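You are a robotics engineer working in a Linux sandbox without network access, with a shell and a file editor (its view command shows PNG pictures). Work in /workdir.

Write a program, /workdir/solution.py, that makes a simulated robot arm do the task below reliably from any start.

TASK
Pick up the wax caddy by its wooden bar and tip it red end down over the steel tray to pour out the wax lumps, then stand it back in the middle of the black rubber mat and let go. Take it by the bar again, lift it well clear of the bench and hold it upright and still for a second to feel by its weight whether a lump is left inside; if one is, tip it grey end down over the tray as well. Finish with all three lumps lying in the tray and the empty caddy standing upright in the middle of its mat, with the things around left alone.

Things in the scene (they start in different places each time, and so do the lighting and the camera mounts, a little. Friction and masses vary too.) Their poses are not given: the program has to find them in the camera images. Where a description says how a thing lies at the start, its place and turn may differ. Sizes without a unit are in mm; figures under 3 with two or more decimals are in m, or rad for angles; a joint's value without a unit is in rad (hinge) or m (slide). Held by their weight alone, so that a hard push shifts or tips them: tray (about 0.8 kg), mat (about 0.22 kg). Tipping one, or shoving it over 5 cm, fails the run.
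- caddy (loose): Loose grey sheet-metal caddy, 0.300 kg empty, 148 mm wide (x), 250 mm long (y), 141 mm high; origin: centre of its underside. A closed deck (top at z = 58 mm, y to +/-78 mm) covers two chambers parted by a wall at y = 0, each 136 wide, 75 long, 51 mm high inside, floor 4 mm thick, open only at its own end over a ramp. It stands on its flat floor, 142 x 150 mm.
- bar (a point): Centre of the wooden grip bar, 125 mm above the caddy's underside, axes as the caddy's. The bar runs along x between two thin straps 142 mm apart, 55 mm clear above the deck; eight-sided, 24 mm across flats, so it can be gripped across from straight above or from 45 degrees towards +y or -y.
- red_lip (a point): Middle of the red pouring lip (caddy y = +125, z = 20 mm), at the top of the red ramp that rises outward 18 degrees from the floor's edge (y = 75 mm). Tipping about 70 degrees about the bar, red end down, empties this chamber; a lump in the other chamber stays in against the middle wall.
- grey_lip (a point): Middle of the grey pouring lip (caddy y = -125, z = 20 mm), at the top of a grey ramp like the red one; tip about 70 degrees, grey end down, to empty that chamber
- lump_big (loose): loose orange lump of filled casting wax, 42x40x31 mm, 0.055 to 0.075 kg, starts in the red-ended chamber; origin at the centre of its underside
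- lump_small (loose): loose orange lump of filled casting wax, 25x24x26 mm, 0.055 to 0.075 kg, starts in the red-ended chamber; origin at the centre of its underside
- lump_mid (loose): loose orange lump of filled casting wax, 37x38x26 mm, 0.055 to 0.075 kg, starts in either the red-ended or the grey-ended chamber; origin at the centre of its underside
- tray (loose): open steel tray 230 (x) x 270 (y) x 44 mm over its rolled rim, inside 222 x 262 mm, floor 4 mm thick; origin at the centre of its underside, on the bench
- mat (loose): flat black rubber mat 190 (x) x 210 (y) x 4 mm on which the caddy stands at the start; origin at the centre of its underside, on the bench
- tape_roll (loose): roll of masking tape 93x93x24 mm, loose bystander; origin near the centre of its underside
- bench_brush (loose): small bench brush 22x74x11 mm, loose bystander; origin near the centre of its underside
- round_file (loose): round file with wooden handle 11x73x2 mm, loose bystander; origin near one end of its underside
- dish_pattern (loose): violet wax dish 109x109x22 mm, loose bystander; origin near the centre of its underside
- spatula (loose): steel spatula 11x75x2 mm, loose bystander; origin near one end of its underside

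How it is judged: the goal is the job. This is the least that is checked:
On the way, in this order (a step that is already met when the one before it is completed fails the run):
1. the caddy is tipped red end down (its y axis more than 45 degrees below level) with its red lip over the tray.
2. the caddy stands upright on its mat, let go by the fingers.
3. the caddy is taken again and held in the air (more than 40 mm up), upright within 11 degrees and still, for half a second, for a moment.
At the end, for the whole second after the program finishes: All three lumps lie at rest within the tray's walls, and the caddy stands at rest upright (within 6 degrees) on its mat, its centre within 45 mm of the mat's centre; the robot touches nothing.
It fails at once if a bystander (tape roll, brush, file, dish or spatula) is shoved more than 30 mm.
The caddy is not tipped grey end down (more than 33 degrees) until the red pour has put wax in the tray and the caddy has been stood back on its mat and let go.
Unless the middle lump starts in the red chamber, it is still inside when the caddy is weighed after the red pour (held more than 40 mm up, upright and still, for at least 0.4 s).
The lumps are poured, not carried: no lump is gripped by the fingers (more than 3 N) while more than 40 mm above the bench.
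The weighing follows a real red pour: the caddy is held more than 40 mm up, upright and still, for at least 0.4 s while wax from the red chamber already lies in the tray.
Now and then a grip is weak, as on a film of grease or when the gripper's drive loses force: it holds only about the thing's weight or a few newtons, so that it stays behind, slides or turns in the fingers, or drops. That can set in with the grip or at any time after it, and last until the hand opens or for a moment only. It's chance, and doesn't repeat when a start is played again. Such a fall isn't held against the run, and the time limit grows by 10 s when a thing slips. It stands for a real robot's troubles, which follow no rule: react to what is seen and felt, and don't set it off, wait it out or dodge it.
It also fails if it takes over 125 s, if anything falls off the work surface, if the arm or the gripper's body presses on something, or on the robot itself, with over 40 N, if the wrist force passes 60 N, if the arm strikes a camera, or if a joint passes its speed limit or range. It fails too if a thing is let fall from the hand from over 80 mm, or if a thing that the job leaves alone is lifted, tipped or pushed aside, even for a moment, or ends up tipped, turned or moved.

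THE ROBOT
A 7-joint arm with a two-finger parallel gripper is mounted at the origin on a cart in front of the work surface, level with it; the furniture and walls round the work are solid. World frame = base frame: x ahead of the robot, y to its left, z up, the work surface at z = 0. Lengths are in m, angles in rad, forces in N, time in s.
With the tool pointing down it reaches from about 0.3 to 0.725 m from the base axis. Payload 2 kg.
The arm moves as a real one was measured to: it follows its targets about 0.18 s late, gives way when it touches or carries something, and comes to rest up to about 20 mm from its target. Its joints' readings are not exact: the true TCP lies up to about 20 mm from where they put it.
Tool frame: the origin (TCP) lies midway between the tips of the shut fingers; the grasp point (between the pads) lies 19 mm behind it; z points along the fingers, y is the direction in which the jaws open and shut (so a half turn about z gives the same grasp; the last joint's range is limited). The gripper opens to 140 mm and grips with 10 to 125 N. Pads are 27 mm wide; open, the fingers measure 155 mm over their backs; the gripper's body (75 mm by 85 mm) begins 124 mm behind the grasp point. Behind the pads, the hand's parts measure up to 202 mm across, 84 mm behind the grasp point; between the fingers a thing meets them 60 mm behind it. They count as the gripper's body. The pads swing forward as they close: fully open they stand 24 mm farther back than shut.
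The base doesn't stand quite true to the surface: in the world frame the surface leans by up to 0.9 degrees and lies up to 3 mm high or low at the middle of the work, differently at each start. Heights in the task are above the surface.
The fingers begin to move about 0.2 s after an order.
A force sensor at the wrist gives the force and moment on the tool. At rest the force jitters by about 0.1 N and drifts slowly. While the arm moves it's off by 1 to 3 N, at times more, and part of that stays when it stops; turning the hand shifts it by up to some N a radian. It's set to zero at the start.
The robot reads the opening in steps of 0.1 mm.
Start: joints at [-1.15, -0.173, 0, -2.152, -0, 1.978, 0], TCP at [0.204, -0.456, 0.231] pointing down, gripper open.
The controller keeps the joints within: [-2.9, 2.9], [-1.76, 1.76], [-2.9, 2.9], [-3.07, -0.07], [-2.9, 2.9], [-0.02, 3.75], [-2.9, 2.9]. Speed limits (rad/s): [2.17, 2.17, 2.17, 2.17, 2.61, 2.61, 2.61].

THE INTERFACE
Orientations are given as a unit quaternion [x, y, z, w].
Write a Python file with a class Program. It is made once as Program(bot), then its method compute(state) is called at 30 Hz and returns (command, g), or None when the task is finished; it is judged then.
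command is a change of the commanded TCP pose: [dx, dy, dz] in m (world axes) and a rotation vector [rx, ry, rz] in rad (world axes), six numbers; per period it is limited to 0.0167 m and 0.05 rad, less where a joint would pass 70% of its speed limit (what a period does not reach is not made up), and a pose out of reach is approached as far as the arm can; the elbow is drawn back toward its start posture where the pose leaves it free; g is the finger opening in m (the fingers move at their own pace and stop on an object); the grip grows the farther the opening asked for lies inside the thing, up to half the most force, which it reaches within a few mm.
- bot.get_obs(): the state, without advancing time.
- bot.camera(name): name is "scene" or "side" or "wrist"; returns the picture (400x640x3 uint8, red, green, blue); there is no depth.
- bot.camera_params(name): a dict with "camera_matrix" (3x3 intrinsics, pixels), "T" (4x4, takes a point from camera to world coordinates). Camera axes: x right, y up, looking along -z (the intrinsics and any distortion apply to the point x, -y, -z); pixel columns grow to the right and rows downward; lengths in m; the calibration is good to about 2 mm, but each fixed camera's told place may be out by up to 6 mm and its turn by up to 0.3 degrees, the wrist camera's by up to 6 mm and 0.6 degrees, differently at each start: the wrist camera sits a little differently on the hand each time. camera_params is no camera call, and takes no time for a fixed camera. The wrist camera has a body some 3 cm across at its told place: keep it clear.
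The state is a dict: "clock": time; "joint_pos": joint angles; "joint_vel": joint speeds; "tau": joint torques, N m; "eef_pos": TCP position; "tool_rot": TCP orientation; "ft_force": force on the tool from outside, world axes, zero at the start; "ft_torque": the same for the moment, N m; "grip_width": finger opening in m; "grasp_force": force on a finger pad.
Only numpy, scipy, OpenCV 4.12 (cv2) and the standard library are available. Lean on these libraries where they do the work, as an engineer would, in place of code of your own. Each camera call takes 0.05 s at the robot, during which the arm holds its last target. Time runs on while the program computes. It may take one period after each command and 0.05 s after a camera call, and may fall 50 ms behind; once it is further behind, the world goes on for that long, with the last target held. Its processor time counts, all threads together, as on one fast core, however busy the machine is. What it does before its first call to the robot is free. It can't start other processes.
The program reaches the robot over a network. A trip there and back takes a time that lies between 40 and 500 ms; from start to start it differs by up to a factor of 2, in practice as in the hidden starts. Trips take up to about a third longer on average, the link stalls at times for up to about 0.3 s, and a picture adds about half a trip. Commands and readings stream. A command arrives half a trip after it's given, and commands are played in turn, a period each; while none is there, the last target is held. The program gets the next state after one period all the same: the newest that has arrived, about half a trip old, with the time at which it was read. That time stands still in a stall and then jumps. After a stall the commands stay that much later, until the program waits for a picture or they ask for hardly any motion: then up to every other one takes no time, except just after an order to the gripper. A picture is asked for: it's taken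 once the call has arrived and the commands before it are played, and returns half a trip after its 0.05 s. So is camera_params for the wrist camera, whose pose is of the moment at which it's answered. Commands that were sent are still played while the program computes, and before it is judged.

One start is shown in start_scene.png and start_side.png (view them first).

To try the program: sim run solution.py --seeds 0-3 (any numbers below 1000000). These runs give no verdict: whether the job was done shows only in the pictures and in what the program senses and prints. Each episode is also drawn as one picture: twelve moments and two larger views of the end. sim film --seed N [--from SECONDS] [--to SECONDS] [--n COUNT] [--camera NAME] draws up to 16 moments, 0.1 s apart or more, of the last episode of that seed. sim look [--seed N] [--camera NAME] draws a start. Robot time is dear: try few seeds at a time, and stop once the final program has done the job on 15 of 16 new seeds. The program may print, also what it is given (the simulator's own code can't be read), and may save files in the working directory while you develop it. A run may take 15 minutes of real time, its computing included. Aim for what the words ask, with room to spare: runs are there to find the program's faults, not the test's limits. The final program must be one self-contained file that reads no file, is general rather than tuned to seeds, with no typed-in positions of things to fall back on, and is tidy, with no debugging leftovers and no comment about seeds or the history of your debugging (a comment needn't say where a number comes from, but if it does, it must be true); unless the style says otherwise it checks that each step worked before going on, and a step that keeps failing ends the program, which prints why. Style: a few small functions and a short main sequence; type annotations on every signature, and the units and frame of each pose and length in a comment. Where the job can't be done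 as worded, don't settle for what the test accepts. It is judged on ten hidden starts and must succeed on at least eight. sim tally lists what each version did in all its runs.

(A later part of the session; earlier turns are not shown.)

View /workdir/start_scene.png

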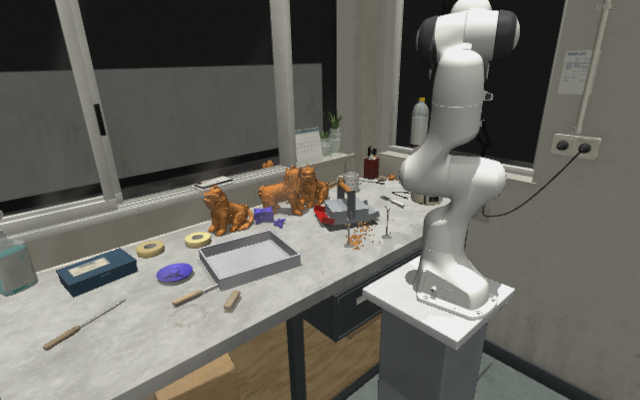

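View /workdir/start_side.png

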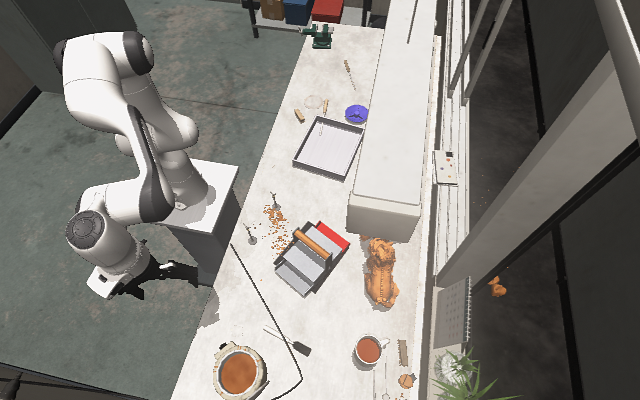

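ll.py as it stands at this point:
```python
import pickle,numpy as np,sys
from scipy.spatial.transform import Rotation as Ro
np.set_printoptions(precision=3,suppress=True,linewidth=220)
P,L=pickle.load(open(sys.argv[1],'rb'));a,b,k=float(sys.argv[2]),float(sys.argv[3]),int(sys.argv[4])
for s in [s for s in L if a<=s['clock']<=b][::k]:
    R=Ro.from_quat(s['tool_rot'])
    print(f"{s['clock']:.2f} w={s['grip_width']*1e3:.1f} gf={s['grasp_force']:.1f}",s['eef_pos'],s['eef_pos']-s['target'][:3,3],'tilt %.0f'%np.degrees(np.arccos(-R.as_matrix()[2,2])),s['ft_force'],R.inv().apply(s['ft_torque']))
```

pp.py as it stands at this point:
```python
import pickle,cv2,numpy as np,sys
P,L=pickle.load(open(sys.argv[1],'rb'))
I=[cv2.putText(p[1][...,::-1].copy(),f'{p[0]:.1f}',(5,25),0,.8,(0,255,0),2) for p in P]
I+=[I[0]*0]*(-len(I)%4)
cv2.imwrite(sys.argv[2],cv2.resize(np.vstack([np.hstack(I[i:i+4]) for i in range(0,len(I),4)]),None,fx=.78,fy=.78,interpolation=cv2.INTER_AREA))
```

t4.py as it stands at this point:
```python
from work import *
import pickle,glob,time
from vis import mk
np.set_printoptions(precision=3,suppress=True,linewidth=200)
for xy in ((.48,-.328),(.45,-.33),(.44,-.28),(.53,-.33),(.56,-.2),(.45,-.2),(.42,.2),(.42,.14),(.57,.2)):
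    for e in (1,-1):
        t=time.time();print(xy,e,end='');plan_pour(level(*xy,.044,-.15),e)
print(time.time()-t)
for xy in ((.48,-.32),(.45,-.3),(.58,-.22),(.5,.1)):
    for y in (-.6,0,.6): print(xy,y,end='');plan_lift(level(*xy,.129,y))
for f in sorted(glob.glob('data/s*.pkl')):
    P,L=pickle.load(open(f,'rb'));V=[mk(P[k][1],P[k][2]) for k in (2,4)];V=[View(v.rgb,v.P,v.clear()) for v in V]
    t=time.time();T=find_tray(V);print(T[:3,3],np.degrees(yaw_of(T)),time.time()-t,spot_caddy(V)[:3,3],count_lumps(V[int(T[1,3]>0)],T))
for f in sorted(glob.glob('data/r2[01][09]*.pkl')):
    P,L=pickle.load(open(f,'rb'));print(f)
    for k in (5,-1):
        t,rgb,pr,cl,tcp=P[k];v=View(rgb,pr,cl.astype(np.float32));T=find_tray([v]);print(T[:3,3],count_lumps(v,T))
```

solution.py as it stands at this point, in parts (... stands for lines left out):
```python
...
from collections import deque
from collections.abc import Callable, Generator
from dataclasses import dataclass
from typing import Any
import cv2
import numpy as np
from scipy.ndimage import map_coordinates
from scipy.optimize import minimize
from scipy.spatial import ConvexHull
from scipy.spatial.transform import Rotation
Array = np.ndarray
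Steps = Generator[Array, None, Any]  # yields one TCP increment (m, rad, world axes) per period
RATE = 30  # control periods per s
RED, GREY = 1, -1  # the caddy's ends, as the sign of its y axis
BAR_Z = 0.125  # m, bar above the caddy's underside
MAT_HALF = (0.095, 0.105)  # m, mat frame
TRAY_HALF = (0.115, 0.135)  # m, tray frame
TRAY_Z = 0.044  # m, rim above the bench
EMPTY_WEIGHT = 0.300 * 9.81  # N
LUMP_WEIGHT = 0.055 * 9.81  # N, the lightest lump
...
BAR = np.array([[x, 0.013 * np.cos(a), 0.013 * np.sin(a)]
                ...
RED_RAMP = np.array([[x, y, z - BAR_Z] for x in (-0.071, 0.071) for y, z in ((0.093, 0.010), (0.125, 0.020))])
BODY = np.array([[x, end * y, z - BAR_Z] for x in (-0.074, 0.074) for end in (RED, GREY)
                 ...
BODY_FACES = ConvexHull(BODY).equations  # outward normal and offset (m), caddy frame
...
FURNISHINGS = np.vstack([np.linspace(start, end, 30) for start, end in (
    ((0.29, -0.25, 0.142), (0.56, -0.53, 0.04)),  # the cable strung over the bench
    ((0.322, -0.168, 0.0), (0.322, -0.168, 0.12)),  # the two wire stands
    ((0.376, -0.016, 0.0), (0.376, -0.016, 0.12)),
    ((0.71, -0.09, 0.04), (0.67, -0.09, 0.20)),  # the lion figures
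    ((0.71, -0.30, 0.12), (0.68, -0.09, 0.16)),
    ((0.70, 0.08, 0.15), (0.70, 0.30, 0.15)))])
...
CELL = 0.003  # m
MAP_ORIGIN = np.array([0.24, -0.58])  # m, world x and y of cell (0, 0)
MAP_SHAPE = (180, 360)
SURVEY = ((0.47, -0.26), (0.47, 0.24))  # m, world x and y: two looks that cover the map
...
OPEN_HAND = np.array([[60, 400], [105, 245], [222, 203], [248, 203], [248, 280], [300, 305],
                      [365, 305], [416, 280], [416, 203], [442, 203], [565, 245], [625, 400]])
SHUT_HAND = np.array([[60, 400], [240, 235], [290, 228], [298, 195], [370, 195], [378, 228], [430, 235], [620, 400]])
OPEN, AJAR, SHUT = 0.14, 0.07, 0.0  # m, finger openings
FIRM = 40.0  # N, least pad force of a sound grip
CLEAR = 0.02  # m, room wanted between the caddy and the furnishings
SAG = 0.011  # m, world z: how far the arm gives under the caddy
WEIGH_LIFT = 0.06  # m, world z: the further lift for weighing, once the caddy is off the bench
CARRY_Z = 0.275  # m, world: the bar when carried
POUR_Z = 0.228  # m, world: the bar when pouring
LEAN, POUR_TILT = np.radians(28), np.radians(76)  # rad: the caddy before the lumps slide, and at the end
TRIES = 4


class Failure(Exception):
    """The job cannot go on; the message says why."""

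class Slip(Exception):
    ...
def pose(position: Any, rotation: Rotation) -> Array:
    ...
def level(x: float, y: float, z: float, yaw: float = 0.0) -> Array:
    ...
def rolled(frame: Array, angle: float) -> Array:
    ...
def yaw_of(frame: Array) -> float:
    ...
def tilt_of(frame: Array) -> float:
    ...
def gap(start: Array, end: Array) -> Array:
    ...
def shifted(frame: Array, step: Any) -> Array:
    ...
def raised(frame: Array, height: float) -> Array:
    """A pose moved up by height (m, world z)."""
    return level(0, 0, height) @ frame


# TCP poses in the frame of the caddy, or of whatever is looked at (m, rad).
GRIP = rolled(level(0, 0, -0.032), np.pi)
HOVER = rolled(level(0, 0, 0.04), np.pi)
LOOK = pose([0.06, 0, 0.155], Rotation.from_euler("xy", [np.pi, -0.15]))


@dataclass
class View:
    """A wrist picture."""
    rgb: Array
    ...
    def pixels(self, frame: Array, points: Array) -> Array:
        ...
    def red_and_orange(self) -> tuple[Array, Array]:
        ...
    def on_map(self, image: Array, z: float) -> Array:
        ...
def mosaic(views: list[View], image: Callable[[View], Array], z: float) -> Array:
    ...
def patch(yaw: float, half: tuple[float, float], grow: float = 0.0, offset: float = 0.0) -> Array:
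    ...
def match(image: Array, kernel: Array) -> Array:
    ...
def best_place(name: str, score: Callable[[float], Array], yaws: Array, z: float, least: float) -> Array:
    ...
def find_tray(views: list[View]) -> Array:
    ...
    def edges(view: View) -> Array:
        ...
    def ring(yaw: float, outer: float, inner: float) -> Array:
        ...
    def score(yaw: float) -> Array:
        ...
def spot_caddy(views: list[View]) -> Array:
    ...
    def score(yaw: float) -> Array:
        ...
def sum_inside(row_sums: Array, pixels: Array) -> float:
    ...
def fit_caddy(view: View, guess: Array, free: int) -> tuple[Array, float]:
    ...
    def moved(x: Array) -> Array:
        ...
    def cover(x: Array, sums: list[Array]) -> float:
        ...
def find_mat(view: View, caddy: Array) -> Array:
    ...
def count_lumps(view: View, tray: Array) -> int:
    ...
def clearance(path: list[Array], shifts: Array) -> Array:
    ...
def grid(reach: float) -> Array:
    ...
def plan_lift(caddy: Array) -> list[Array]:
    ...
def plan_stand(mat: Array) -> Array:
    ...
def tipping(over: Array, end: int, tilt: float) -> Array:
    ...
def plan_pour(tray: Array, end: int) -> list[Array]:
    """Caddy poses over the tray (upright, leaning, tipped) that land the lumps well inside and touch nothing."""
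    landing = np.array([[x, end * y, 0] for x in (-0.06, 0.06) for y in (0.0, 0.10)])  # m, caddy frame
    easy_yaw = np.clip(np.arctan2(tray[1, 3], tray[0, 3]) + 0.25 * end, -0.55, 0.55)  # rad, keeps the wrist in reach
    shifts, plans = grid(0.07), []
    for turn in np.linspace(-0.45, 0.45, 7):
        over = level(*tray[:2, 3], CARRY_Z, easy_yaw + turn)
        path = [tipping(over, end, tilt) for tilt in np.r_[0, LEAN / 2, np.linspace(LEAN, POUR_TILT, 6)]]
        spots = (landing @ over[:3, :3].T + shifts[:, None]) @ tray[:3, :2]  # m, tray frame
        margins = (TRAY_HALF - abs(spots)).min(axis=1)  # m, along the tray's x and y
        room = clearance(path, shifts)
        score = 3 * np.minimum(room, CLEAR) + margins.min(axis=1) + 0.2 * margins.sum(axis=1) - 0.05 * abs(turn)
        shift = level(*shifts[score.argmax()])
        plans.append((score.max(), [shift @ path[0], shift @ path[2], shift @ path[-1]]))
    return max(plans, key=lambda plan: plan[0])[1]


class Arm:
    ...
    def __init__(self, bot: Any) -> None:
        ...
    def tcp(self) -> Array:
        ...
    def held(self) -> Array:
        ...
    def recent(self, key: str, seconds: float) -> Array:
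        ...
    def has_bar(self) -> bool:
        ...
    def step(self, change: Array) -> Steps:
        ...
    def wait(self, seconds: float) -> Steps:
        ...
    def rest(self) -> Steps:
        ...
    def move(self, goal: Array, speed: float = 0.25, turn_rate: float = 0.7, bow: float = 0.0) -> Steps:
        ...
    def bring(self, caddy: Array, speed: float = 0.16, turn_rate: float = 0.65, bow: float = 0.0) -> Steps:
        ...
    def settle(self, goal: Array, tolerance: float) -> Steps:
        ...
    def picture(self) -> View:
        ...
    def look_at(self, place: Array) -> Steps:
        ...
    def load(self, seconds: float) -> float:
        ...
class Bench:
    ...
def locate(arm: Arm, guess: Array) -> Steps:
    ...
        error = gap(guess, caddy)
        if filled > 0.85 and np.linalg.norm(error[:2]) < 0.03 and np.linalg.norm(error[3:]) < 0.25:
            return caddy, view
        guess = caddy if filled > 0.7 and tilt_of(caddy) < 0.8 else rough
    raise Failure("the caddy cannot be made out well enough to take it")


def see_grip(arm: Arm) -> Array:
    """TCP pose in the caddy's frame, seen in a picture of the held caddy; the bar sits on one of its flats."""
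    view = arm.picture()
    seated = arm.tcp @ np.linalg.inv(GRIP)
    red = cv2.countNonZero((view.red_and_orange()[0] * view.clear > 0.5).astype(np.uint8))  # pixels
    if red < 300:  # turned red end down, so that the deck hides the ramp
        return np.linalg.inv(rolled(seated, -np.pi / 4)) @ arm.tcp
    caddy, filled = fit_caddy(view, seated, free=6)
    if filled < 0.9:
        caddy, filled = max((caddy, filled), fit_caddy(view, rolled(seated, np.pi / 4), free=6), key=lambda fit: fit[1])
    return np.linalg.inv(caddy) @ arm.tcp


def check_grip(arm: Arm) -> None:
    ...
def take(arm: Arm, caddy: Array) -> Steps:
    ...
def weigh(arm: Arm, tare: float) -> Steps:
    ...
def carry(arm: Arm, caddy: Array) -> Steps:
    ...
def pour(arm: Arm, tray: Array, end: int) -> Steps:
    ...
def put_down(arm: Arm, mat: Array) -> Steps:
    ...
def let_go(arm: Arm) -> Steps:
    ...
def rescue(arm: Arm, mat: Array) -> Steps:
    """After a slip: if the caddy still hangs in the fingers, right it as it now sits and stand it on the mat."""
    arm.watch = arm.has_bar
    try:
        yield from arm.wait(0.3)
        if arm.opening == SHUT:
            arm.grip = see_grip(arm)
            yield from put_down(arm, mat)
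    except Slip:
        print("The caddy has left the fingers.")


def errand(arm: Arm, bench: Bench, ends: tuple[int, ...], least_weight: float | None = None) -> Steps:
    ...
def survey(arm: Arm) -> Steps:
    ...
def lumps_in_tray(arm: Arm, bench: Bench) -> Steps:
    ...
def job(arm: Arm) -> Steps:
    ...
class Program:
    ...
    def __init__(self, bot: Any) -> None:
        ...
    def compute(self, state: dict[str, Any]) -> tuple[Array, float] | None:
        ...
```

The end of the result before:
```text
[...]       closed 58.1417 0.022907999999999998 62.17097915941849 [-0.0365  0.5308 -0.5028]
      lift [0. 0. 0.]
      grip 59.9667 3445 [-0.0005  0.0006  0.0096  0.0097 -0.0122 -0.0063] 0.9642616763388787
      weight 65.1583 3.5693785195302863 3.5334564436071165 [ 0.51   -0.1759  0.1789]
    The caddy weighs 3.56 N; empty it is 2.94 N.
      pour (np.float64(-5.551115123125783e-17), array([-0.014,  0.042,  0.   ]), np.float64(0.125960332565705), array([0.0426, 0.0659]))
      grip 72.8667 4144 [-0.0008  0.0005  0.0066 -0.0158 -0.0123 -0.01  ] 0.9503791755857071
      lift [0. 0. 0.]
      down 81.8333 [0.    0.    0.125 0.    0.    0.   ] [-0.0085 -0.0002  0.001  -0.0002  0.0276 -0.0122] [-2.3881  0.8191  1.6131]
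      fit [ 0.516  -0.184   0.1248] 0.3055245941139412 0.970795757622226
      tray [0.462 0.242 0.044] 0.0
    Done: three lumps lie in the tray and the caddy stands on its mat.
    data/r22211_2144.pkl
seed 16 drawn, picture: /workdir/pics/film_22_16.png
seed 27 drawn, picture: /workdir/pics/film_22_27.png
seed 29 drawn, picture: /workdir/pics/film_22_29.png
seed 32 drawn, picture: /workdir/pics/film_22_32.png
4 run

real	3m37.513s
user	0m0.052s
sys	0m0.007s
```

```bash
cd /workdir; python3 ll.py data/r22211_2144.pkl 14.2 20.6 2;python3 pp.py data/r22211_2144.pkl a.png
```

View /workdir/a.png

```text
14.22 w=22.9 gf=62.5 [ 0.533 -0.157  0.092] [-0.     0.004 -0.002] tilt 0 [-1.465  0.983  1.509] [-0.107 -0.275  0.084]
14.27 w=22.9 gf=62.5 [ 0.533 -0.157  0.092] [-0.     0.004 -0.002] tilt 0 [-0.912  1.386  2.228] [0.091 0.001 0.075]
14.34 w=22.9 gf=62.5 [ 0.533 -0.157  0.092] [-0.     0.004 -0.002] tilt 0 [-1.019  1.148  1.792] [ 0.001 -0.054  0.073]
14.41 w=22.9 gf=62.5 [ 0.533 -0.157  0.092] [-0.     0.004 -0.002] tilt 0 [-1.056  1.128  1.874] [ 0.013 -0.056  0.067]
14.48 w=22.9 gf=62.5 [ 0.533 -0.157  0.092] [-0.     0.004 -0.003] tilt 0 [-1.086  1.195  1.93 ] [ 0.011 -0.061  0.066]
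14.54 w=22.9 gf=62.5 [ 0.533 -0.157  0.092] [-0.     0.004 -0.004] tilt 0 [-0.956  1.137  2.008] [ 0.009 -0.074  0.06 ]
14.61 w=22.9 gf=62.5 [ 0.533 -0.157  0.092] [ 0.     0.004 -0.007] tilt 0 [-0.94   1.139  1.904] [ 0.003 -0.068  0.067]
14.68 w=22.9 gf=62.5 [ 0.533 -0.157  0.092] [ 0.     0.003 -0.01 ] tilt 0 [-0.971  1.151  1.905] [-0.003 -0.076  0.062]
14.76 w=22.9 gf=62.5 [ 0.533 -0.157  0.092] [ 0.001  0.003 -0.013] tilt 0 [-0.908  1.091  1.795] [-0.017 -0.061  0.052]
14.82 w=22.9 gf=62.5 [ 0.533 -0.157  0.092] [ 0.001  0.003 -0.017] tilt 0 [-0.722  1.006  1.235] [-0.057 -0.027  0.044]
14.88 w=22.9 gf=62.4 [ 0.533 -0.157  0.092] [ 0.002  0.002 -0.021] tilt 0 [-0.475  0.969  0.525] [-0.146  0.041  0.052]
14.95 w=22.9 gf=62.2 [ 0.533 -0.157  0.092] [ 0.002  0.002 -0.024] tilt 0 [ 0.49   0.694 -1.239] [-0.302  0.17   0.017]
15.02 w=22.9 gf=62.1 [ 0.533 -0.157  0.092] [ 0.002  0.001 -0.027] tilt 0 [ 0.662  0.267 -2.493] [-0.353  0.217 -0.035]
15.07 w=22.9 gf=61.9 [ 0.533 -0.157  0.092] [ 0.003  0.001 -0.029] tilt 0 [ 0.561  0.134 -3.808] [-0.362  0.183 -0.052]
15.15 w=22.9 gf=61.8 [ 0.533 -0.158  0.093] [ 0.003  0.001 -0.03 ] tilt 0 [ 0.156  0.252 -4.656] [-0.157  0.002 -0.001]
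15.22 w=22.9 gf=61.8 [ 0.533 -0.158  0.093] [ 0.003  0.    -0.03 ] tilt 0 [-0.24   0.29  -4.497] [-0.195 -0.023 -0.007]
15.28 w=22.9 gf=61.8 [ 0.533 -0.158  0.094] [ 0.003 -0.    -0.029] tilt 0 [ 0.459  0.143 -5.044] [-0.243  0.036 -0.002]
15.32 w=22.9 gf=61.8 [ 0.533 -0.159  0.096] [ 0.003 -0.001 -0.028] tilt 0 [ 0.56   0.217 -5.257] [-0.213 -0.002  0.003]
15.40 w=22.9 gf=61.8 [ 0.532 -0.159  0.098] [ 0.002 -0.    -0.025] tilt 0 [-0.068  0.371 -4.978] [-0.189 -0.019  0.009]
15.48 w=22.9 gf=61.8 [ 0.531 -0.158  0.102] [ 0.001 -0.    -0.022] tilt 0 [ 0.137 -0.4   -4.516] [-0.181 -0.018  0.001]
15.54 w=22.9 gf=61.8 [ 0.531 -0.158  0.104] [ 0.001 -0.    -0.02 ] tilt 0 [-0.23   0.196 -4.755] [-0.183 -0.015 -0.003]
15.62 w=22.9 gf=61.8 [ 0.531 -0.158  0.106] [ 0.001 -0.    -0.017] tilt 0 [ 0.064 -0.327 -4.445] [-0.193 -0.003 -0.004]
15.68 w=22.9 gf=61.8 [ 0.531 -0.158  0.107] [ 0.001 -0.    -0.017] tilt 0 [ 0.128  0.142 -4.868] [-0.175 -0.008  0.   ]
15.76 w=22.9 gf=61.8 [ 0.531 -0.158  0.107] [ 0.001 -0.    -0.017] tilt 0 [ 0.279 -0.036 -4.971] [-0.199  0.005  0.007]
15.82 w=22.9 gf=61.8 [ 0.531 -0.158  0.107] [ 0.001 -0.    -0.017] tilt 0 [ 0.186  0.04  -4.801] [-0.182 -0.014 -0.   ]
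16.47 w=22.9 gf=61.8 [ 0.531 -0.158  0.107] [ 0.001  0.    -0.018] tilt 0 [ 0.341 -0.002 -4.902] [-0.191 -0.012 -0.001]
16.52 w=22.9 gf=61.8 [ 0.531 -0.158  0.107] [ 0.001  0.    -0.021] tilt 0 [ 0.16   0.058 -4.922] [-0.191 -0.009  0.002]
16.60 w=22.9 gf=61.8 [ 0.531 -0.158  0.107] [ 0.001  0.    -0.027] tilt 0 [ 0.301  0.104 -4.923] [-0.189 -0.02  -0.003]
16.67 w=22.9 gf=61.8 [ 0.531 -0.158  0.107] [ 0.001  0.    -0.035] tilt 0 [ 0.267  0.015 -4.951] [-0.19  -0.013  0.002]
16.73 w=22.9 gf=61.8 [ 0.531 -0.158  0.107] [ 0.001  0.    -0.044] tilt 0 [ 0.254 -0.115 -4.931] [-0.196 -0.     0.004]
16.80 w=22.9 gf=60.8 [ 0.531 -0.158  0.107] [ 0.001 -0.    -0.055] tilt 0 [ 0.499  0.009 -5.192] [-0.169  0.044 -0.011]
16.86 w=23.3 gf=29.5 [ 0.531 -0.158  0.108] [ 0.001  0.    -0.06 ] tilt 0 [-0.058  0.443 -3.777] [-0.093 -0.039 -0.   ]
16.91 w=22.5 gf=67.2 [ 0.531 -0.158  0.109] [ 0.001  0.    -0.058] tilt 0 [-0.122  0.925 -6.327] [-0.081  0.048  0.016]
16.97 w=22.5 gf=67.2 [ 0.53  -0.158  0.112] [ 0.     0.    -0.056] tilt 0 [-0.413  0.577 -6.249] [-0.192 -0.016 -0.002]
17.06 w=22.5 gf=67.2 [ 0.531 -0.158  0.12 ] [ 0.001  0.    -0.048] tilt 0 [ 0.083 -0.283 -6.159] [-0.218 -0.011  0.006]
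17.12 w=22.5 gf=67.2 [ 0.531 -0.158  0.127] [ 0.001  0.    -0.041] tilt 1 [ 0.041  0.076 -5.148] [-0.239  0.018 -0.001]
17.74 w=22.5 gf=67.2 [ 0.532 -0.158  0.155] [ 0.002  0.001 -0.012] tilt 0 [-0.141 -0.358 -4.633] [-0.201 -0.028  0.001]
17.82 w=22.5 gf=67.2 [ 0.532 -0.158  0.155] [ 0.002  0.002 -0.009] tilt 0 [-0.028 -0.157 -4.575] [-0.209 -0.028 -0.001]
17.90 w=22.5 gf=67.2 [ 0.532 -0.158  0.155] [ 0.003  0.003 -0.005] tilt 0 [-0.018 -0.171 -4.622] [-0.212 -0.017  0.005]
17.97 w=22.5 gf=67.2 [ 0.532 -0.158  0.155] [ 0.003  0.006 -0.   ] tilt 0 [-0.057 -0.143 -4.703] [-0.209 -0.018  0.001]
18.03 w=22.5 gf=67.2 [ 0.532 -0.158  0.155] [0.004 0.008 0.006] tilt 0 [-0.064 -0.096 -4.679] [-0.202 -0.01   0.006]
18.11 w=22.5 gf=67.2 [ 0.532 -0.158  0.155] [0.004 0.011 0.012] tilt 0 [ 0.066  0.19  -4.726] [-0.167  0.004 -0.001]
18.17 w=22.5 gf=67.2 [ 0.532 -0.158  0.155] [0.005 0.013 0.019] tilt 0 [ 0.286  0.48  -4.241] [-0.174  0.036  0.003]
18.23 w=22.5 gf=67.2 [ 0.531 -0.159  0.154] [0.005 0.015 0.024] tilt 0 [-0.096  0.632 -3.723] [-0.211  0.077 -0.011]
18.29 w=22.5 gf=67.2 [ 0.53  -0.16   0.152] [0.004 0.016 0.028] tilt 0 [ 0.572  0.286 -4.304] [-0.232  0.081 -0.   ]
18.38 w=22.5 gf=67.2 [ 0.526 -0.162  0.147] [0.001 0.016 0.028] tilt 1 [-0.295 -0.328 -4.643] [-0.249  0.077 -0.005]
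18.44 w=22.5 gf=67.2 [ 0.524 -0.164  0.142] [-0.002  0.016  0.026] tilt 1 [ 0.303  0.138 -4.451] [-0.172 -0.023  0.002]
18.50 w=22.5 gf=67.2 [ 0.522 -0.166  0.136] [-0.003  0.015  0.022] tilt 1 [-0.588 -0.729 -4.453] [-0.217  0.012 -0.002]
18.56 w=22.5 gf=67.2 [ 0.521 -0.168  0.13 ] [-0.004  0.013  0.016] tilt 2 [-0.088 -0.553 -5.445] [-0.26  0.05  0.01]
18.61 w=22.5 gf=67.2 [ 0.52  -0.17   0.125] [-0.005  0.011  0.011] tilt 2 [ 0.03  -0.167 -4.878] [-0.292  0.069  0.001]
18.71 w=22.5 gf=67.2 [ 0.52  -0.173  0.115] [-0.005  0.008  0.003] tilt 2 [ 0.251 -0.49  -5.301] [-0.318  0.08   0.016]
18.77 w=22.5 gf=67.2 [ 0.519 -0.175  0.11 ] [-0.006  0.006 -0.   ] tilt 2 [ 0.309 -0.85  -5.355] [-0.338  0.082  0.017]
18.82 w=22.5 gf=67.2 [ 0.519 -0.176  0.107] [-0.006  0.005 -0.001] tilt 2 [-0.36  -0.713 -5.   ] [-0.348  0.089  0.027]
18.90 w=22.5 gf=67.2 [ 0.519 -0.177  0.104] [-0.006  0.004 -0.001] tilt 2 [ 0.585 -0.159 -5.783] [-0.338  0.101  0.004]
18.97 w=22.5 gf=67.4 [ 0.519 -0.177  0.104] [-0.006  0.004  0.   ] tilt 2 [-0.686  0.355 -3.849] [-0.085 -0.057 -0.002]
19.02 w=22.5 gf=67.4 [ 0.519 -0.177  0.104] [-0.006  0.004  0.003] tilt 2 [-0.251  0.799 -3.657] [-0.09   0.074 -0.022]
19.11 w=22.5 gf=67.3 [ 0.519 -0.177  0.104] [-0.006  0.004  0.004] tilt 2 [ 0.007  0.335 -4.283] [-0.179  0.08  -0.004]
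19.17 w=22.5 gf=67.5 [ 0.52  -0.177  0.103] [-0.006  0.004  0.005] tilt 2 [-1.064  0.591 -2.216] [ 0.006 -0.149  0.005]
19.23 w=22.5 gf=67.8 [ 0.519 -0.177  0.103] [-0.006  0.004  0.006] tilt 2 [-2.022  1.201  0.589] [ 0.193 -0.34  -0.003]
19.30 w=22.5 gf=68.0 [ 0.519 -0.177  0.103] [-0.006  0.004  0.006] tilt 2 [-2.759  1.288  1.857] [ 0.339 -0.457 -0.009]
19.35 w=22.5 gf=68.1 [ 0.519 -0.177  0.103] [-0.006  0.004  0.006] tilt 2 [-3.166  1.65   3.204] [ 0.454 -0.563 -0.014]
19.43 w=22.5 gf=68.3 [ 0.519 -0.177  0.102] [-0.006  0.004  0.005] tilt 2 [-3.763  2.046  4.973] [ 0.597 -0.71  -0.015]
19.51 w=22.5 gf=68.4 [ 0.519 -0.177  0.102] [-0.006  0.004  0.005] tilt 2 [-4.171  2.064  5.58 ] [ 0.676 -0.772 -0.015]
19.54 w=22.5 gf=68.4 [ 0.519 -0.177  0.102] [-0.006  0.004  0.005] tilt 2 [-4.186  2.158  5.726] [ 0.681 -0.788 -0.015]
19.63 w=22.5 gf=68.4 [ 0.519 -0.177  0.102] [-0.006  0.004  0.005] tilt 2 [-4.147  2.129  5.57 ] [ 0.691 -0.777 -0.017]
19.69 w=22.5 gf=68.4 [ 0.519 -0.177  0.102] [-0.006  0.004  0.005] tilt 2 [-4.247  2.113  5.715] [ 0.691 -0.787 -0.017]
19.77 w=22.5 gf=68.4 [ 0.519 -0.177  0.102] [-0.006  0.004  0.005] tilt 2 [-4.403  2.102  5.656] [ 0.695 -0.794 -0.015]
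19.83 w=22.5 gf=68.4 [ 0.519 -0.177  0.102] [-0.006  0.004  0.005] tilt 2 [-4.436  2.037  5.649] [ 0.708 -0.786 -0.016]
19.90 w=22.5 gf=68.4 [ 0.519 -0.177  0.102] [-0.006  0.004  0.005] tilt 2 [-4.267  2.079  5.777] [ 0.71  -0.773 -0.024]
19.97 w=22.5 gf=68.4 [ 0.519 -0.177  0.102] [-0.006  0.004  0.005] tilt 2 [-4.233  2.225  5.786] [ 0.704 -0.776 -0.023]
20.02 w=22.5 gf=68.4 [ 0.519 -0.177  0.102] [-0.006  0.004  0.005] tilt 2 [-4.321  2.211  5.643] [ 0.703 -0.77  -0.014]
20.10 w=22.5 gf=68.4 [ 0.519 -0.177  0.102] [-0.006  0.004  0.005] tilt 2 [-4.245  2.241  5.662] [ 0.705 -0.772 -0.016]
20.15 w=22.5 gf=68.4 [ 0.519 -0.177  0.102] [-0.006  0.004  0.005] tilt 2 [-4.274  2.227  5.78 ] [ 0.707 -0.776 -0.023]
20.23 w=22.5 gf=68.4 [ 0.519 -0.177  0.102] [-0.006  0.004  0.005] tilt 2 [-4.35   2.292  5.679] [ 0.707 -0.777 -0.016]
20.27 w=26.5 gf=0.0 [ 0.519 -0.177  0.102] [-0.006  0.004  0.005] tilt 2 [-0.069  0.331  0.408] [-0.099  0.013 -0.006]
20.32 w=38.5 gf=0.0 [ 0.52  -0.177  0.101] [-0.005  0.004  0.004] tilt 2 [-0.093  0.461  0.608] [-0.062  0.044  0.005]
20.38 w=53.1 gf=0.0 [ 0.521 -0.178  0.1  ] [-0.004  0.003  0.003] tilt 2 [ 0.117 -0.632  0.421] [-0.125  0.068  0.011]
20.50 w=70.0 gf=0.0 [ 0.522 -0.178  0.098] [-0.003  0.002  0.001] tilt 1 [-0.099 -0.366 -0.057] [-0.157  0.041  0.006]
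20.52 w=70.0 gf=0.0 [ 0.522 -0.179  0.098] [-0.003  0.002 -0.002] tilt 1 [-0.272 -0.254  0.104] [-0.156  0.052  0.007]
20.52 w=70.0 gf=0.0 [ 0.522 -0.179  0.098] [-0.003  0.002 -0.006] tilt 1 [-0.272 -0.254  0.104] [-0.156  0.052  0.007]
20.52 w=70.0 gf=0.0 [ 0.522 -0.179  0.098] [-0.003  0.002 -0.013] tilt 1 [-0.272 -0.254  0.104] [-0.156  0.052  0.007]
```

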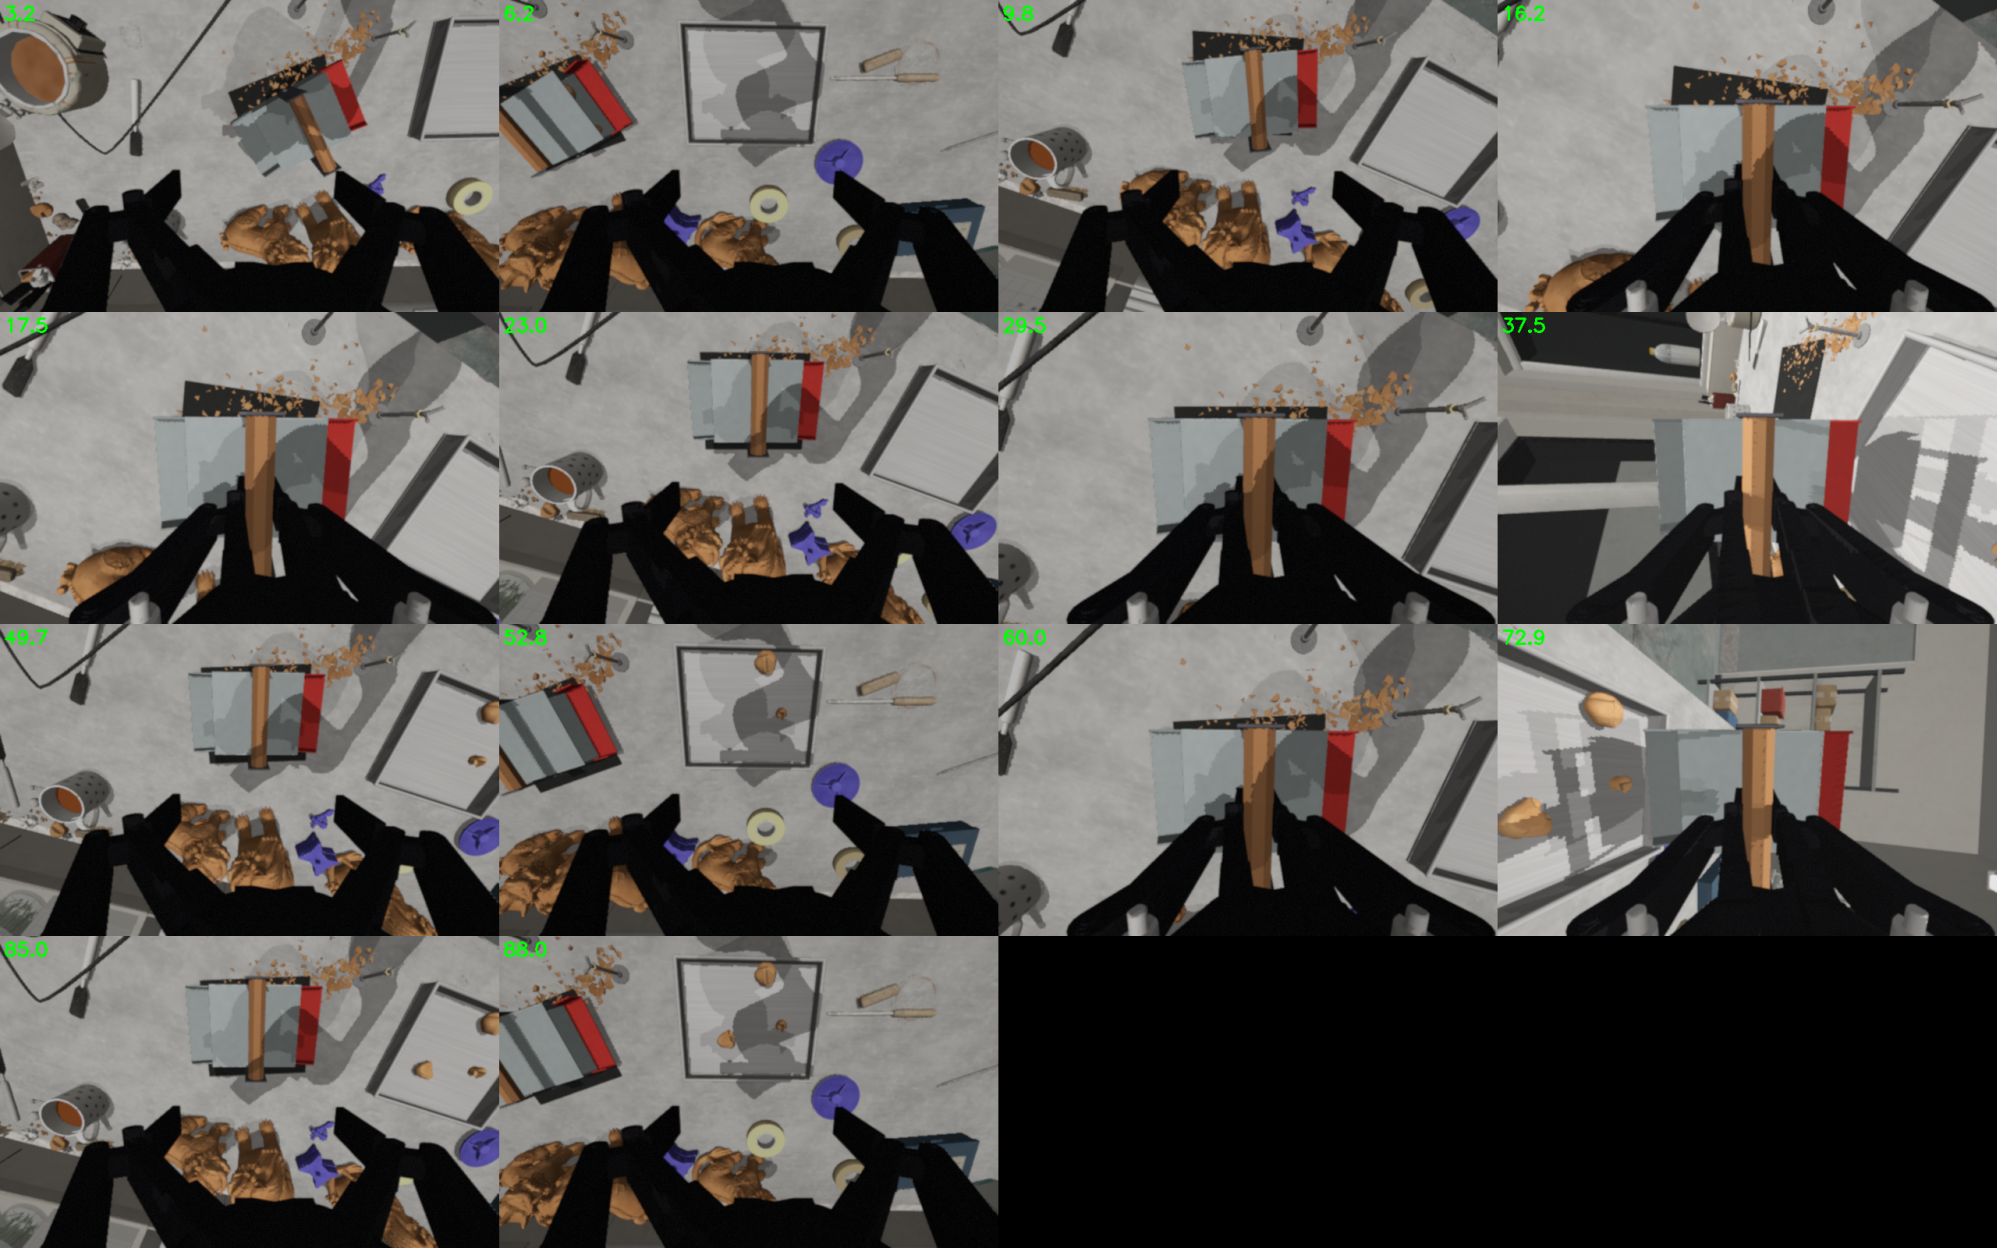

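```bash
cd /workdir; python3 - <<'E'
s=open('work.py').read()
def cut(a,b,new):
    global s
    i=s.index(a);j=s.index(b,i);s=s[:i]+new+s[j:]
def rep(a,b):
    global s
    assert a in s,a
    s=s.replace(a,b)
rep("LOOK = pose([0.06,","LOOK = pose([0.05,")
cut("    easy_yaw =","        path = [tip",'''    shifts, plans = grid(0.07), []
    for yaw in np.linspace(-0.6, 0.6, 9):
        over = level(*tray[:2, 3], CARRY_Z, yaw)
''')
cut("        room = clearance(path","        shift = level",'''        room = clearance(path, shifts)
        reach = np.linalg.norm(((path[-1] @ level(0, 0, WRIST_Z))[:3, 3] + shifts)[:, :2], axis=1)  # m, from the base axis
        strain = abs(reach - np.clip(reach, 0.46, 0.67))
        score = 3 * np.minimum(room, CLEAR) + margins.min(axis=1) + 0.2 * margins.sum(axis=1) - 0.5 * strain
''')
rep("plans[-1] += ((turn,","plans[-1] += ((yaw, reach[score.argmax()],")
rep("LEAN, POUR_TILT =","WRIST_Z = 0.32  # m, caddy frame: the arm's wrist when the bar is held\nLEAN, POUR_TILT =")
cut("def see_grip","def take",'''def see_grip(arm: Arm) -> tuple[float, float]:
    """How far the held caddy has slid towards the fingertips (m) and turned about its bar (rad, red end up)."""
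    view = arm.picture()
    seated = arm.tcp @ np.linalg.inv(GRIP)
    if (view.red_and_orange()[0] * view.clear).sum() < 300:  # the deck hides the ramp: one flat red end down
        print('  no red') #DBG
        return 0.0, -np.pi / 4
    caddy, filled = fit_caddy(view, seated, free=6)
    if filled < 0.9:
        fits = [fit_caddy(view, rolled(seated, roll), free=6) for roll in (-0.3, 0.4, np.pi / 4)]
        caddy, filled = max([(caddy, filled), *fits], key=lambda fit: fit[1])
    moved = gap(np.eye(4), np.linalg.inv(seated) @ caddy)
    print('  grip', arm.states[-1]['clock'], moved, filled) #DBG
    return max(0.0, -moved[2]), moved[3]


def check_grip(arm: Arm) -> None:
    """Raise Slip if the caddy is seen to have slid or turned in the fingers."""
    slide, turn = see_grip(arm)
    if slide > 0.016 or abs(turn) > 0.25:
        raise Slip("the caddy has moved in the fingers")


''')
rep("            arm.grip = see_grip(arm)\n","            slide, turn = see_grip(arm)\n            arm.grip = rolled(np.eye(4), -turn) @ raised(GRIP, slide)\n")
open('work.py','w').write(s)
E
python3 t4.py | head -18
cat > fault.py <<'E'

_Q = Program
class Program(_Q):
    t0 = None
    def compute(self, state):
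        r = super().compute(state)
        if r is None: return r
        T = self.arm.tcp; tilt = np.degrees(np.arccos(-T[2, 2])); side = T[2, 1]; t = state['clock']; p = T[:3, 3]
        if self.t0 is None and self.arm.opening == 0 and self.arm.watch and (COND):
            self.t0 = t; self.w = state['grip_width']; print('FAULT', t, tilt, p)
        if self.t0 is not None and self.t0 > 0:
            if self.arm.opening > 0 or t > self.t0 + DUR: self.t0 = -1
            else: return r[0], self.w + EXTRA
        return r
E
cat > fault.sh <<'E'
# name seed cond dur extra
(cat work.py tail.py; sed "s/COND/$3/; s/DUR/$4/; s/EXTRA/$5/" fault.py) > f_$1.py; sim run f_$1.py --seeds $2 > f_$1.txt 2>&1
E
sh fault.sh a 50 "tilt>45" 0.4 0.003 & sh fault.sh b 51 "tilt>50" 9 0.02 & sh fault.sh c 52 "abs(p[1])<.05 and p[2]>.22" 9 0.02 & sh fault.sh d 11 "t>45 and tilt>45" 30 0.0005 & wait; cat f_?.txt | grep -v "lump 0\|  lift\|closed"
```

```text
(0.48, -0.328) 1  pour (np.float64(-0.15000000000000002), np.float64(0.5616164482673058), array([0.028, 0.   , 0.   ]), np.float64(0.018312713749811277), array([0.027, 0.031]))
(0.48, -0.328) -1  pour (np.float64(-0.6), np.float64(0.6558380815457195), array([0.028, 0.042, 0.   ]), np.float64(0.021163256243917877), array([0.039, 0.063]))
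(0.45, -0.33) 1  pour (np.float64(-0.15000000000000002), np.float64(0.5462793423685178), array([0.042, 0.014, 0.   ]), np.float64(0.016857572450220987), array([0.016, 0.015]))
(0.45, -0.33) -1  pour (np.float64(-0.6), np.float64(0.6253750404232664), array([0.042, 0.07 , 0.   ]), np.float64(0.02504456100083363), array([0.03 , 0.033]))
(0.44, -0.28) 1  pour (np.float64(-0.15000000000000002), np.float64(0.5280922525436573), array([0.028, 0.014, 0.   ]), np.float64(0.018402792586887595), array([0.029, 0.017]))
(0.44, -0.28) -1  pour (np.float64(-0.3), np.float64(0.651030615157464), array([0.014, 0.07 , 0.   ]), np.float64(0.021250385945107808), array([0.044, 0.055]))
(0.53, -0.33) 1  pour (np.float64(-0.15000000000000002), np.float64(0.5831606487803492), array([ 0.   , -0.028,  0.   ]), np.float64(0.019714617631450965), array([0.051, 0.063]))
(0.53, -0.33) -1  pour (np.float64(-0.6), np.float64(0.6824019796846607), array([0.028, 0.042, 0.   ]), np.float64(0.017825096838766402), array([0.039, 0.063]))
(0.56, -0.2) 1  pour (np.float64(-0.15000000000000002), np.float64(0.606688468848653), array([-0.014, -0.056,  0.   ]), np.float64(0.0400036089518678), array([0.05 , 0.078]))
(0.56, -0.2) -1  pour (np.float64(-0.15000000000000002), np.float64(0.7088341518003154), array([0.   , 0.056, 0.   ]), np.float64(0.02669515941939024), array([0.047, 0.08 ]))
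(0.45, -0.2) 1  pour (np.float64(-0.15000000000000002), np.float64(0.5215757271824416), array([ 0.   , -0.014,  0.   ]), np.float64(0.02047550895084374), array([0.053, 0.049]))
(0.45, -0.2) -1  pour (np.float64(-0.15000000000000002), np.float64(0.6436938324397695), array([0.014, 0.056, 0.   ]), np.float64(0.03213993581499244), array([0.05 , 0.078]))
(0.42, 0.2) 1  pour (np.float64(-0.15000000000000002), np.float64(0.6653121230870178), array([-0.014, -0.07 ,  0.   ]), np.float64(0.04023623450316377), array([0.052, 0.064]))
(0.42, 0.2) -1  pour (np.float64(0.0), np.float64(0.4350643993542788), array([0.   , 0.042, 0.   ]), np.float64(0.133), array([0.047, 0.069]))
(0.42, 0.14) 1  pour (np.float64(-0.15000000000000002), np.float64(0.652609780757995), array([ 0.   , -0.042,  0.   ]), np.float64(0.026364034951178394), array([0.049, 0.077]))
(0.42, 0.14) -1  pour (np.float64(0.0), np.float64(0.4544231370369445), array([0.   , 0.042, 0.   ]), np.float64(0.07300000000000004), array([0.047, 0.069]))
(0.57, 0.2) 1  pour (np.float64(0.29999999999999993), np.float64(0.6707664441118036), array([ 0.014, -0.07 ,  0.   ]), np.float64(0.02204302240550325), array([0.037, 0.042]))
(0.57, 0.2) -1  pour (np.float64(-0.15000000000000002), np.float64(0.5393974714979303), array([0.014, 0.056, 0.   ]), np.float64(0.03412216721174251), array([0.05 , 0.078]))
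seed 50: ran (76.94 s, 3.37 s of it while the program computed)
  peaks (forces smoothed over 0.04 s; joint_speed as a share of its limit): {'wrist_N': 6.33, 'joint_speed': 0.39}
  printed:
      fit6 9.4083 [0.5352 0.3438 0.143 ] 0.032751890864459086 0.9491433893763409
      fit [0.5358 0.3439 0.1351] 0.24009688835717286 0.9571201224465018
      tray [ 0.513 -0.181  0.044] 0.0 mat [0.552  0.326  0.0101]
      grip 15.9917 [-0.0067  0.0038 -0.0014  0.0048 -0.0291  0.0041] 0.9775382181444163
      pour (np.float64(0.0), np.float64(0.5265073388943241), array([ 0.   , -0.056,  0.   ]), np.float64(0.046586206896551755), array([0.055, 0.079]))
    FAULT 22.625 46.40358966195516 [ 0.5125 -0.2337  0.203 ]
    Slip: the grip gave way.
      at 23.1833 0.024149999999999998 2.265206487500109
      grip 23.9583 [ 0.1038  0.0199 -0.0466 -0.615  -0.1522  0.0401] 3.1340944892951086
    The caddy has left the fingers.
      fit6 29.125 [ 0.4959 -0.2072  0.1715] 0.03113306582074527 0.9603924881135635
      fit [ 0.4958 -0.2072  0.17  ] 0.12716387838463936 0.9620013868279649
      grip 34.2917 [ 0.0024  0.0037 -0.0059  0.0174  0.0084  0.0047] 0.9690588529857636
      pour (np.float64(0.0), np.float64(0.5265073388943241), array([ 0.   , -0.056,  0.   ]), np.float64(0.046586206896551755), array([0.055, 0.079]))
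      grip 40.875 [ 0.0031  0.0038 -0.0089  0.0254  0.017   0.0043] 0.9735368678531893
      down 49.55 [0.    0.    0.125 0.    0.    0.   ] [-0.0035 -0.0035  0.0087 -0.0171  0.0129  0.0111] [-2.0746 -0.9882  2.9998]
      fit6 52.8083 [0.5476 0.3228 0.1442] 0.03415097438158993 0.9453854823034161
      fit [0.5483 0.3231 0.1336] 0.34467289619569563 0.957354572999166
      tray [ 0.513 -0.181  0.044] 0.0
      grip 63.2083 [-0.0016  0.0033  0.0047  0.005  -0.0293 -0.0045] 0.9704221557765988
      weight 68.3917 3.15119721976951 3.2322673608604062 [0.5461 0.318  0.1878]
    The caddy weighs 3.17 N; empty it is 2.94 N.
      down 72.0167 [0.    0.    0.125 0.    0.    0.   ] [-0.0025 -0.0051 -0.0041 -0.0182  0.011  -0.0029] [-1.4492 -1.9462  2.4632]
      fit6 75.175 [0.5509 0.3211 0.1434] 0.03521755613060988 0.9468056548573278
      fit [0.5514 0.3213 0.1339] 0.32947485148120464 0.9566202331296557
    Done: three lumps lie in the tray and the caddy stands on its mat.
    data/r22472_2291.pkl
seed 50 drawn, picture: /workdir/pics/film_23_50.png
1 run
seed 51: ran (77.27 s, 3.79 s of it while the program computed)
  peaks (forces smoothed over 0.04 s; joint_speed as a share of its limit): {'wrist_N': 11.31, 'joint_speed': 0.37}
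  printed:
      fit6 9.0167 [0.4994 0.1244 0.1347] 0.04644970288797455 0.9515828370000734
      fit [0.5001 0.1245 0.1173] 0.03583907728592649 0.9693197229461197
      tray [ 0.483 -0.22   0.044] -0.15707963267948966 mat [ 0.498   0.14   -0.0077]
      grip 14.4333 [-0.0016 -0.0009  0.0156 -0.0033 -0.0308  0.0176] 0.9701600993372591
      pour (np.float64(-0.15000000000000002), np.float64(0.5435440950860134), array([ 0.   , -0.042,  0.   ]), np.float64(0.02278822000313062), array([0.0484, 0.0761]))
    FAULT 20.475 50.38929349574744 [ 0.4816 -0.2558  0.2032]
    Slip: the grip gave way.
      at 20.975 0.023736 17.863443621627084
    The caddy has left the fingers.
      fit6 26.0167 [ 0.496  -0.2386  0.1523] 0.47319539584242476 0.8970289041848956
      fit [ 0.496  -0.2386  0.1523] 0.03952507191794253 0.8970289041848956
      fit6 28.975 [ 0.4937 -0.2366  0.1738] 0.4746543476025589 0.9565975032572921
      fit [ 0.4937 -0.2366  0.1738] 0.03601930062555655 0.9565975032572921
      grip 36.0917 [ 0.0053 -0.0007 -0.0014  0.0423  0.0359  0.0129] 0.9771244730970103
      pour (np.float64(-0.15000000000000002), np.float64(0.5435440950860134), array([ 0.   , -0.042,  0.   ]), np.float64(0.02278822000313062), array([0.0484, 0.0761]))
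      grip 42.9583 [ 0.0054 -0.0011 -0.003   0.0527  0.0436  0.0094] 0.9751322690885624
      down 50.775 [0.    0.    0.125 0.    0.    0.   ] [-0.0063  0.0032  0.0285  0.0033  0.0185  0.0055] [-4.3346  1.0612 10.7361]
      fit6 54.2083 [0.489  0.1474 0.1343] 0.04779052921839172 0.9533246885039823
      fit [0.4907 0.1474 0.1199] -0.12440484447372682 0.9667898929335154
      tray [ 0.48  -0.22   0.044] -0.15707963267948966
      grip 63.8333 [-0.0036 -0.0015  0.0078  0.0172 -0.0361 -0.0093] 0.971760246472218
      weight 69.0417 3.1433551024711903 2.9806470170446717 [0.4852 0.1461 0.1753]
    The caddy weighs 3.11 N; empty it is 2.94 N.
      down 72.4417 [0.    0.    0.125 0.    0.    0.   ] [-0.0061  0.0013  0.0016  0.0012  0.0201 -0.0034] [-2.2409  0.9765  3.1944]
      fit6 75.575 [0.4924 0.1387 0.1348] 0.05107734336793856 0.9535519309121204
      fit [0.4947 0.1383 0.1207] -0.13661799136671374 0.9656415432114175
    Done: three lumps lie in the tray and the caddy stands on its mat.
    data/r22478_2298.pkl
seed 51 drawn, picture: /workdir/pics/film_26_51.png
1 run
seed 52: ran (31.26 s, 2.36 s of it while the program computed)
  peaks (forces smoothed over 0.04 s; joint_speed as a share of its limit): {'wrist_N': 60.27, 'joint_speed': 0.61}
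  printed:
      fit6 10.825 [ 0.5232 -0.0964  0.1379] 0.044899848752129226 0.9569790955632074
      fit [ 0.525  -0.0966  0.1225] -0.10616871562735168 0.9712906116804856
      tray [0.615 0.257 0.044] 0.0 mat [ 0.534  -0.088  -0.0025]
      grip 17.7833 [-0.0073  0.0004  0.003  -0.0072 -0.027  -0.0039] 0.9676252081333147
      pour (np.float64(0.0), np.float64(0.8096304256831243), array([-0.014, -0.07 ,  0.   ]), np.float64(0.024999999999999953), array([0.041, 0.065]))
    FAULT 20.1667 0.38959526517815923 [ 0.5185 -0.0489  0.24  ]
    Slip: the grip gave way.
      at 20.75 0.028704 0.0
    The caddy has left the fingers.
      fit6 24.3083 [0.6203 0.2143 0.1324] 0.38720567487912044 0.7297462848927248
      fit [0.6203 0.2143 0.1324] -0.028318485740625537 0.7297462848927248
      fit6 27.6417 [0.6029 0.2074 0.1607] 0.41681943459172316 0.9216983493054165
      fit [0.6029 0.2074 0.1607] -0.028804616085628225 0.9216983493054165
    Stopped: the hand is pressing on something.
    data/r22381_2296.pkl
seed 52 drawn, picture: /workdir/pics/film_24_52.png
1 run
seed 11: stopped at 125.01 s: out of time (125.01 s, 3.67 s of it while the program computed)
  peaks (forces smoothed over 0.04 s; joint_speed as a share of its limit): {'wrist_N': 10.1, 'joint_speed': 0.38}
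  printed:
      fit6 10.2333 [0.4705 0.3295 0.1369] 0.042148098687234584 0.9550344633016778
      fit [0.4714 0.3298 0.1254] 0.2965317557809143 0.9667179202725695
      tray [ 0.522 -0.301  0.044] -0.05235987755982989 mat [0.483  0.353  0.0004]
    Slip: the fingers did not close firmly on the bar.
      at 14.825 0.023736 12.653458642889746
      fit6 18.5417 [0.47   0.3296 0.1382] 0.04019713199043449 0.9518203887310033
      fit [0.4706 0.3298 0.1266] 0.2836920259837149 0.9648388070296762
      grip 25.4667 [-0.0069  0.0029 -0.0023  0.0038 -0.0291  0.0042] 0.9806852503781356
      pour (np.float64(0.0), np.float64(0.522671948306442), array([ 0.   , -0.028,  0.   ]), np.float64(0.02627087635820166), array([0.0513, 0.06  ]))
      grip 34.725 [-0.0066  0.003   0.0048  0.0252 -0.0392  0.0026] 0.966778978722044
      down 44.6833 [0.    0.    0.125 0.    0.    0.   ] [-0.0046 -0.0024  0.0011 -0.0153  0.0123  0.0171] [-2.7116  0.107   4.0751]
      fit6 48.3417 [0.4744 0.3533 0.1363] 0.04580021873078425 0.9551843667152748
      fit [0.4759 0.354  0.1255] 0.24891827955391957 0.9674824955808534
      tray [ 0.522 -0.301  0.044] -0.05235987755982989
      grip 61.1333 [-0.0038  0.0032  0.0068  0.0054 -0.0504  0.007 ] 0.9642218650957757
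      weight 66.5083 3.5459949159111526 3.221295801222446 [0.4742 0.3479 0.179 ]
    The caddy weighs 3.48 N; empty it is 2.94 N.
      pour (np.float64(-0.6), np.float64(0.6654344658513088), array([0.028, 0.028, 0.   ]), np.float64(0.01807492856386514), array([0.0373, 0.0478]))
    FAULT 72.8167 45.838045971665274 [ 0.5428 -0.2744  0.2025]
    Slip: the grip gave way.
      at 73.525 0.023322 33.87794945854694
      grip 74.4083 [-0.0034  0.0025  0.0066 -0.0058 -0.0353 -0.0064] 0.9546748760941588
      down 84.0 [0.    0.    0.125 0.    0.    0.   ] [-0.0022 -0.0055 -0.003  -0.0189  0.0102  0.0118] [-3.385  -3.3113  7.5266]
      fit6 87.7667 [0.48   0.3499 0.1376] 0.04752340623560907 0.9519805181573164
      fit [0.4819 0.3504 0.1265] 0.2474085389167103 0.9645580486857295
      grip 94.3 [-0.008   0.003  -0.     -0.0009 -0.0377  0.0069] 0.9742686111073392
      weight 99.4917 3.2849417419326845 3.3290671697065153 [0.4789 0.3468 0.1812]
    The caddy weighs 3.29 N; empty it is 2.94 N.
      pour (np.float64(-0.6), np.float64(0.6654344658513088), array([0.028, 0.028, 0.   ]), np.float64(0.01807492856386514), array([0.0373, 0.0478]))
      grip 108.2167 [-0.0079  0.0024  0.0061 -0.0174 -0.0277  0.004 ] 0.960801907691939
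      down 118.0333 [0.    0.    0.125 0.    0.    0.   ] [-0.0026 -0.0048  0.0014 -0.0174  0.0111  0.0135] [-3.7019 -2.9372  8.6816]
      fit6 121.975 [0.4753 0.3477 0.1368] 0.04659770185501206 0.9544441382125262
      fit [0.4769 0.3483 0.126 ] 0.2581619914798101 0.965893719558763
seed 11 drawn, picture: /workdir/pics/film_25_11.png
1 run
```

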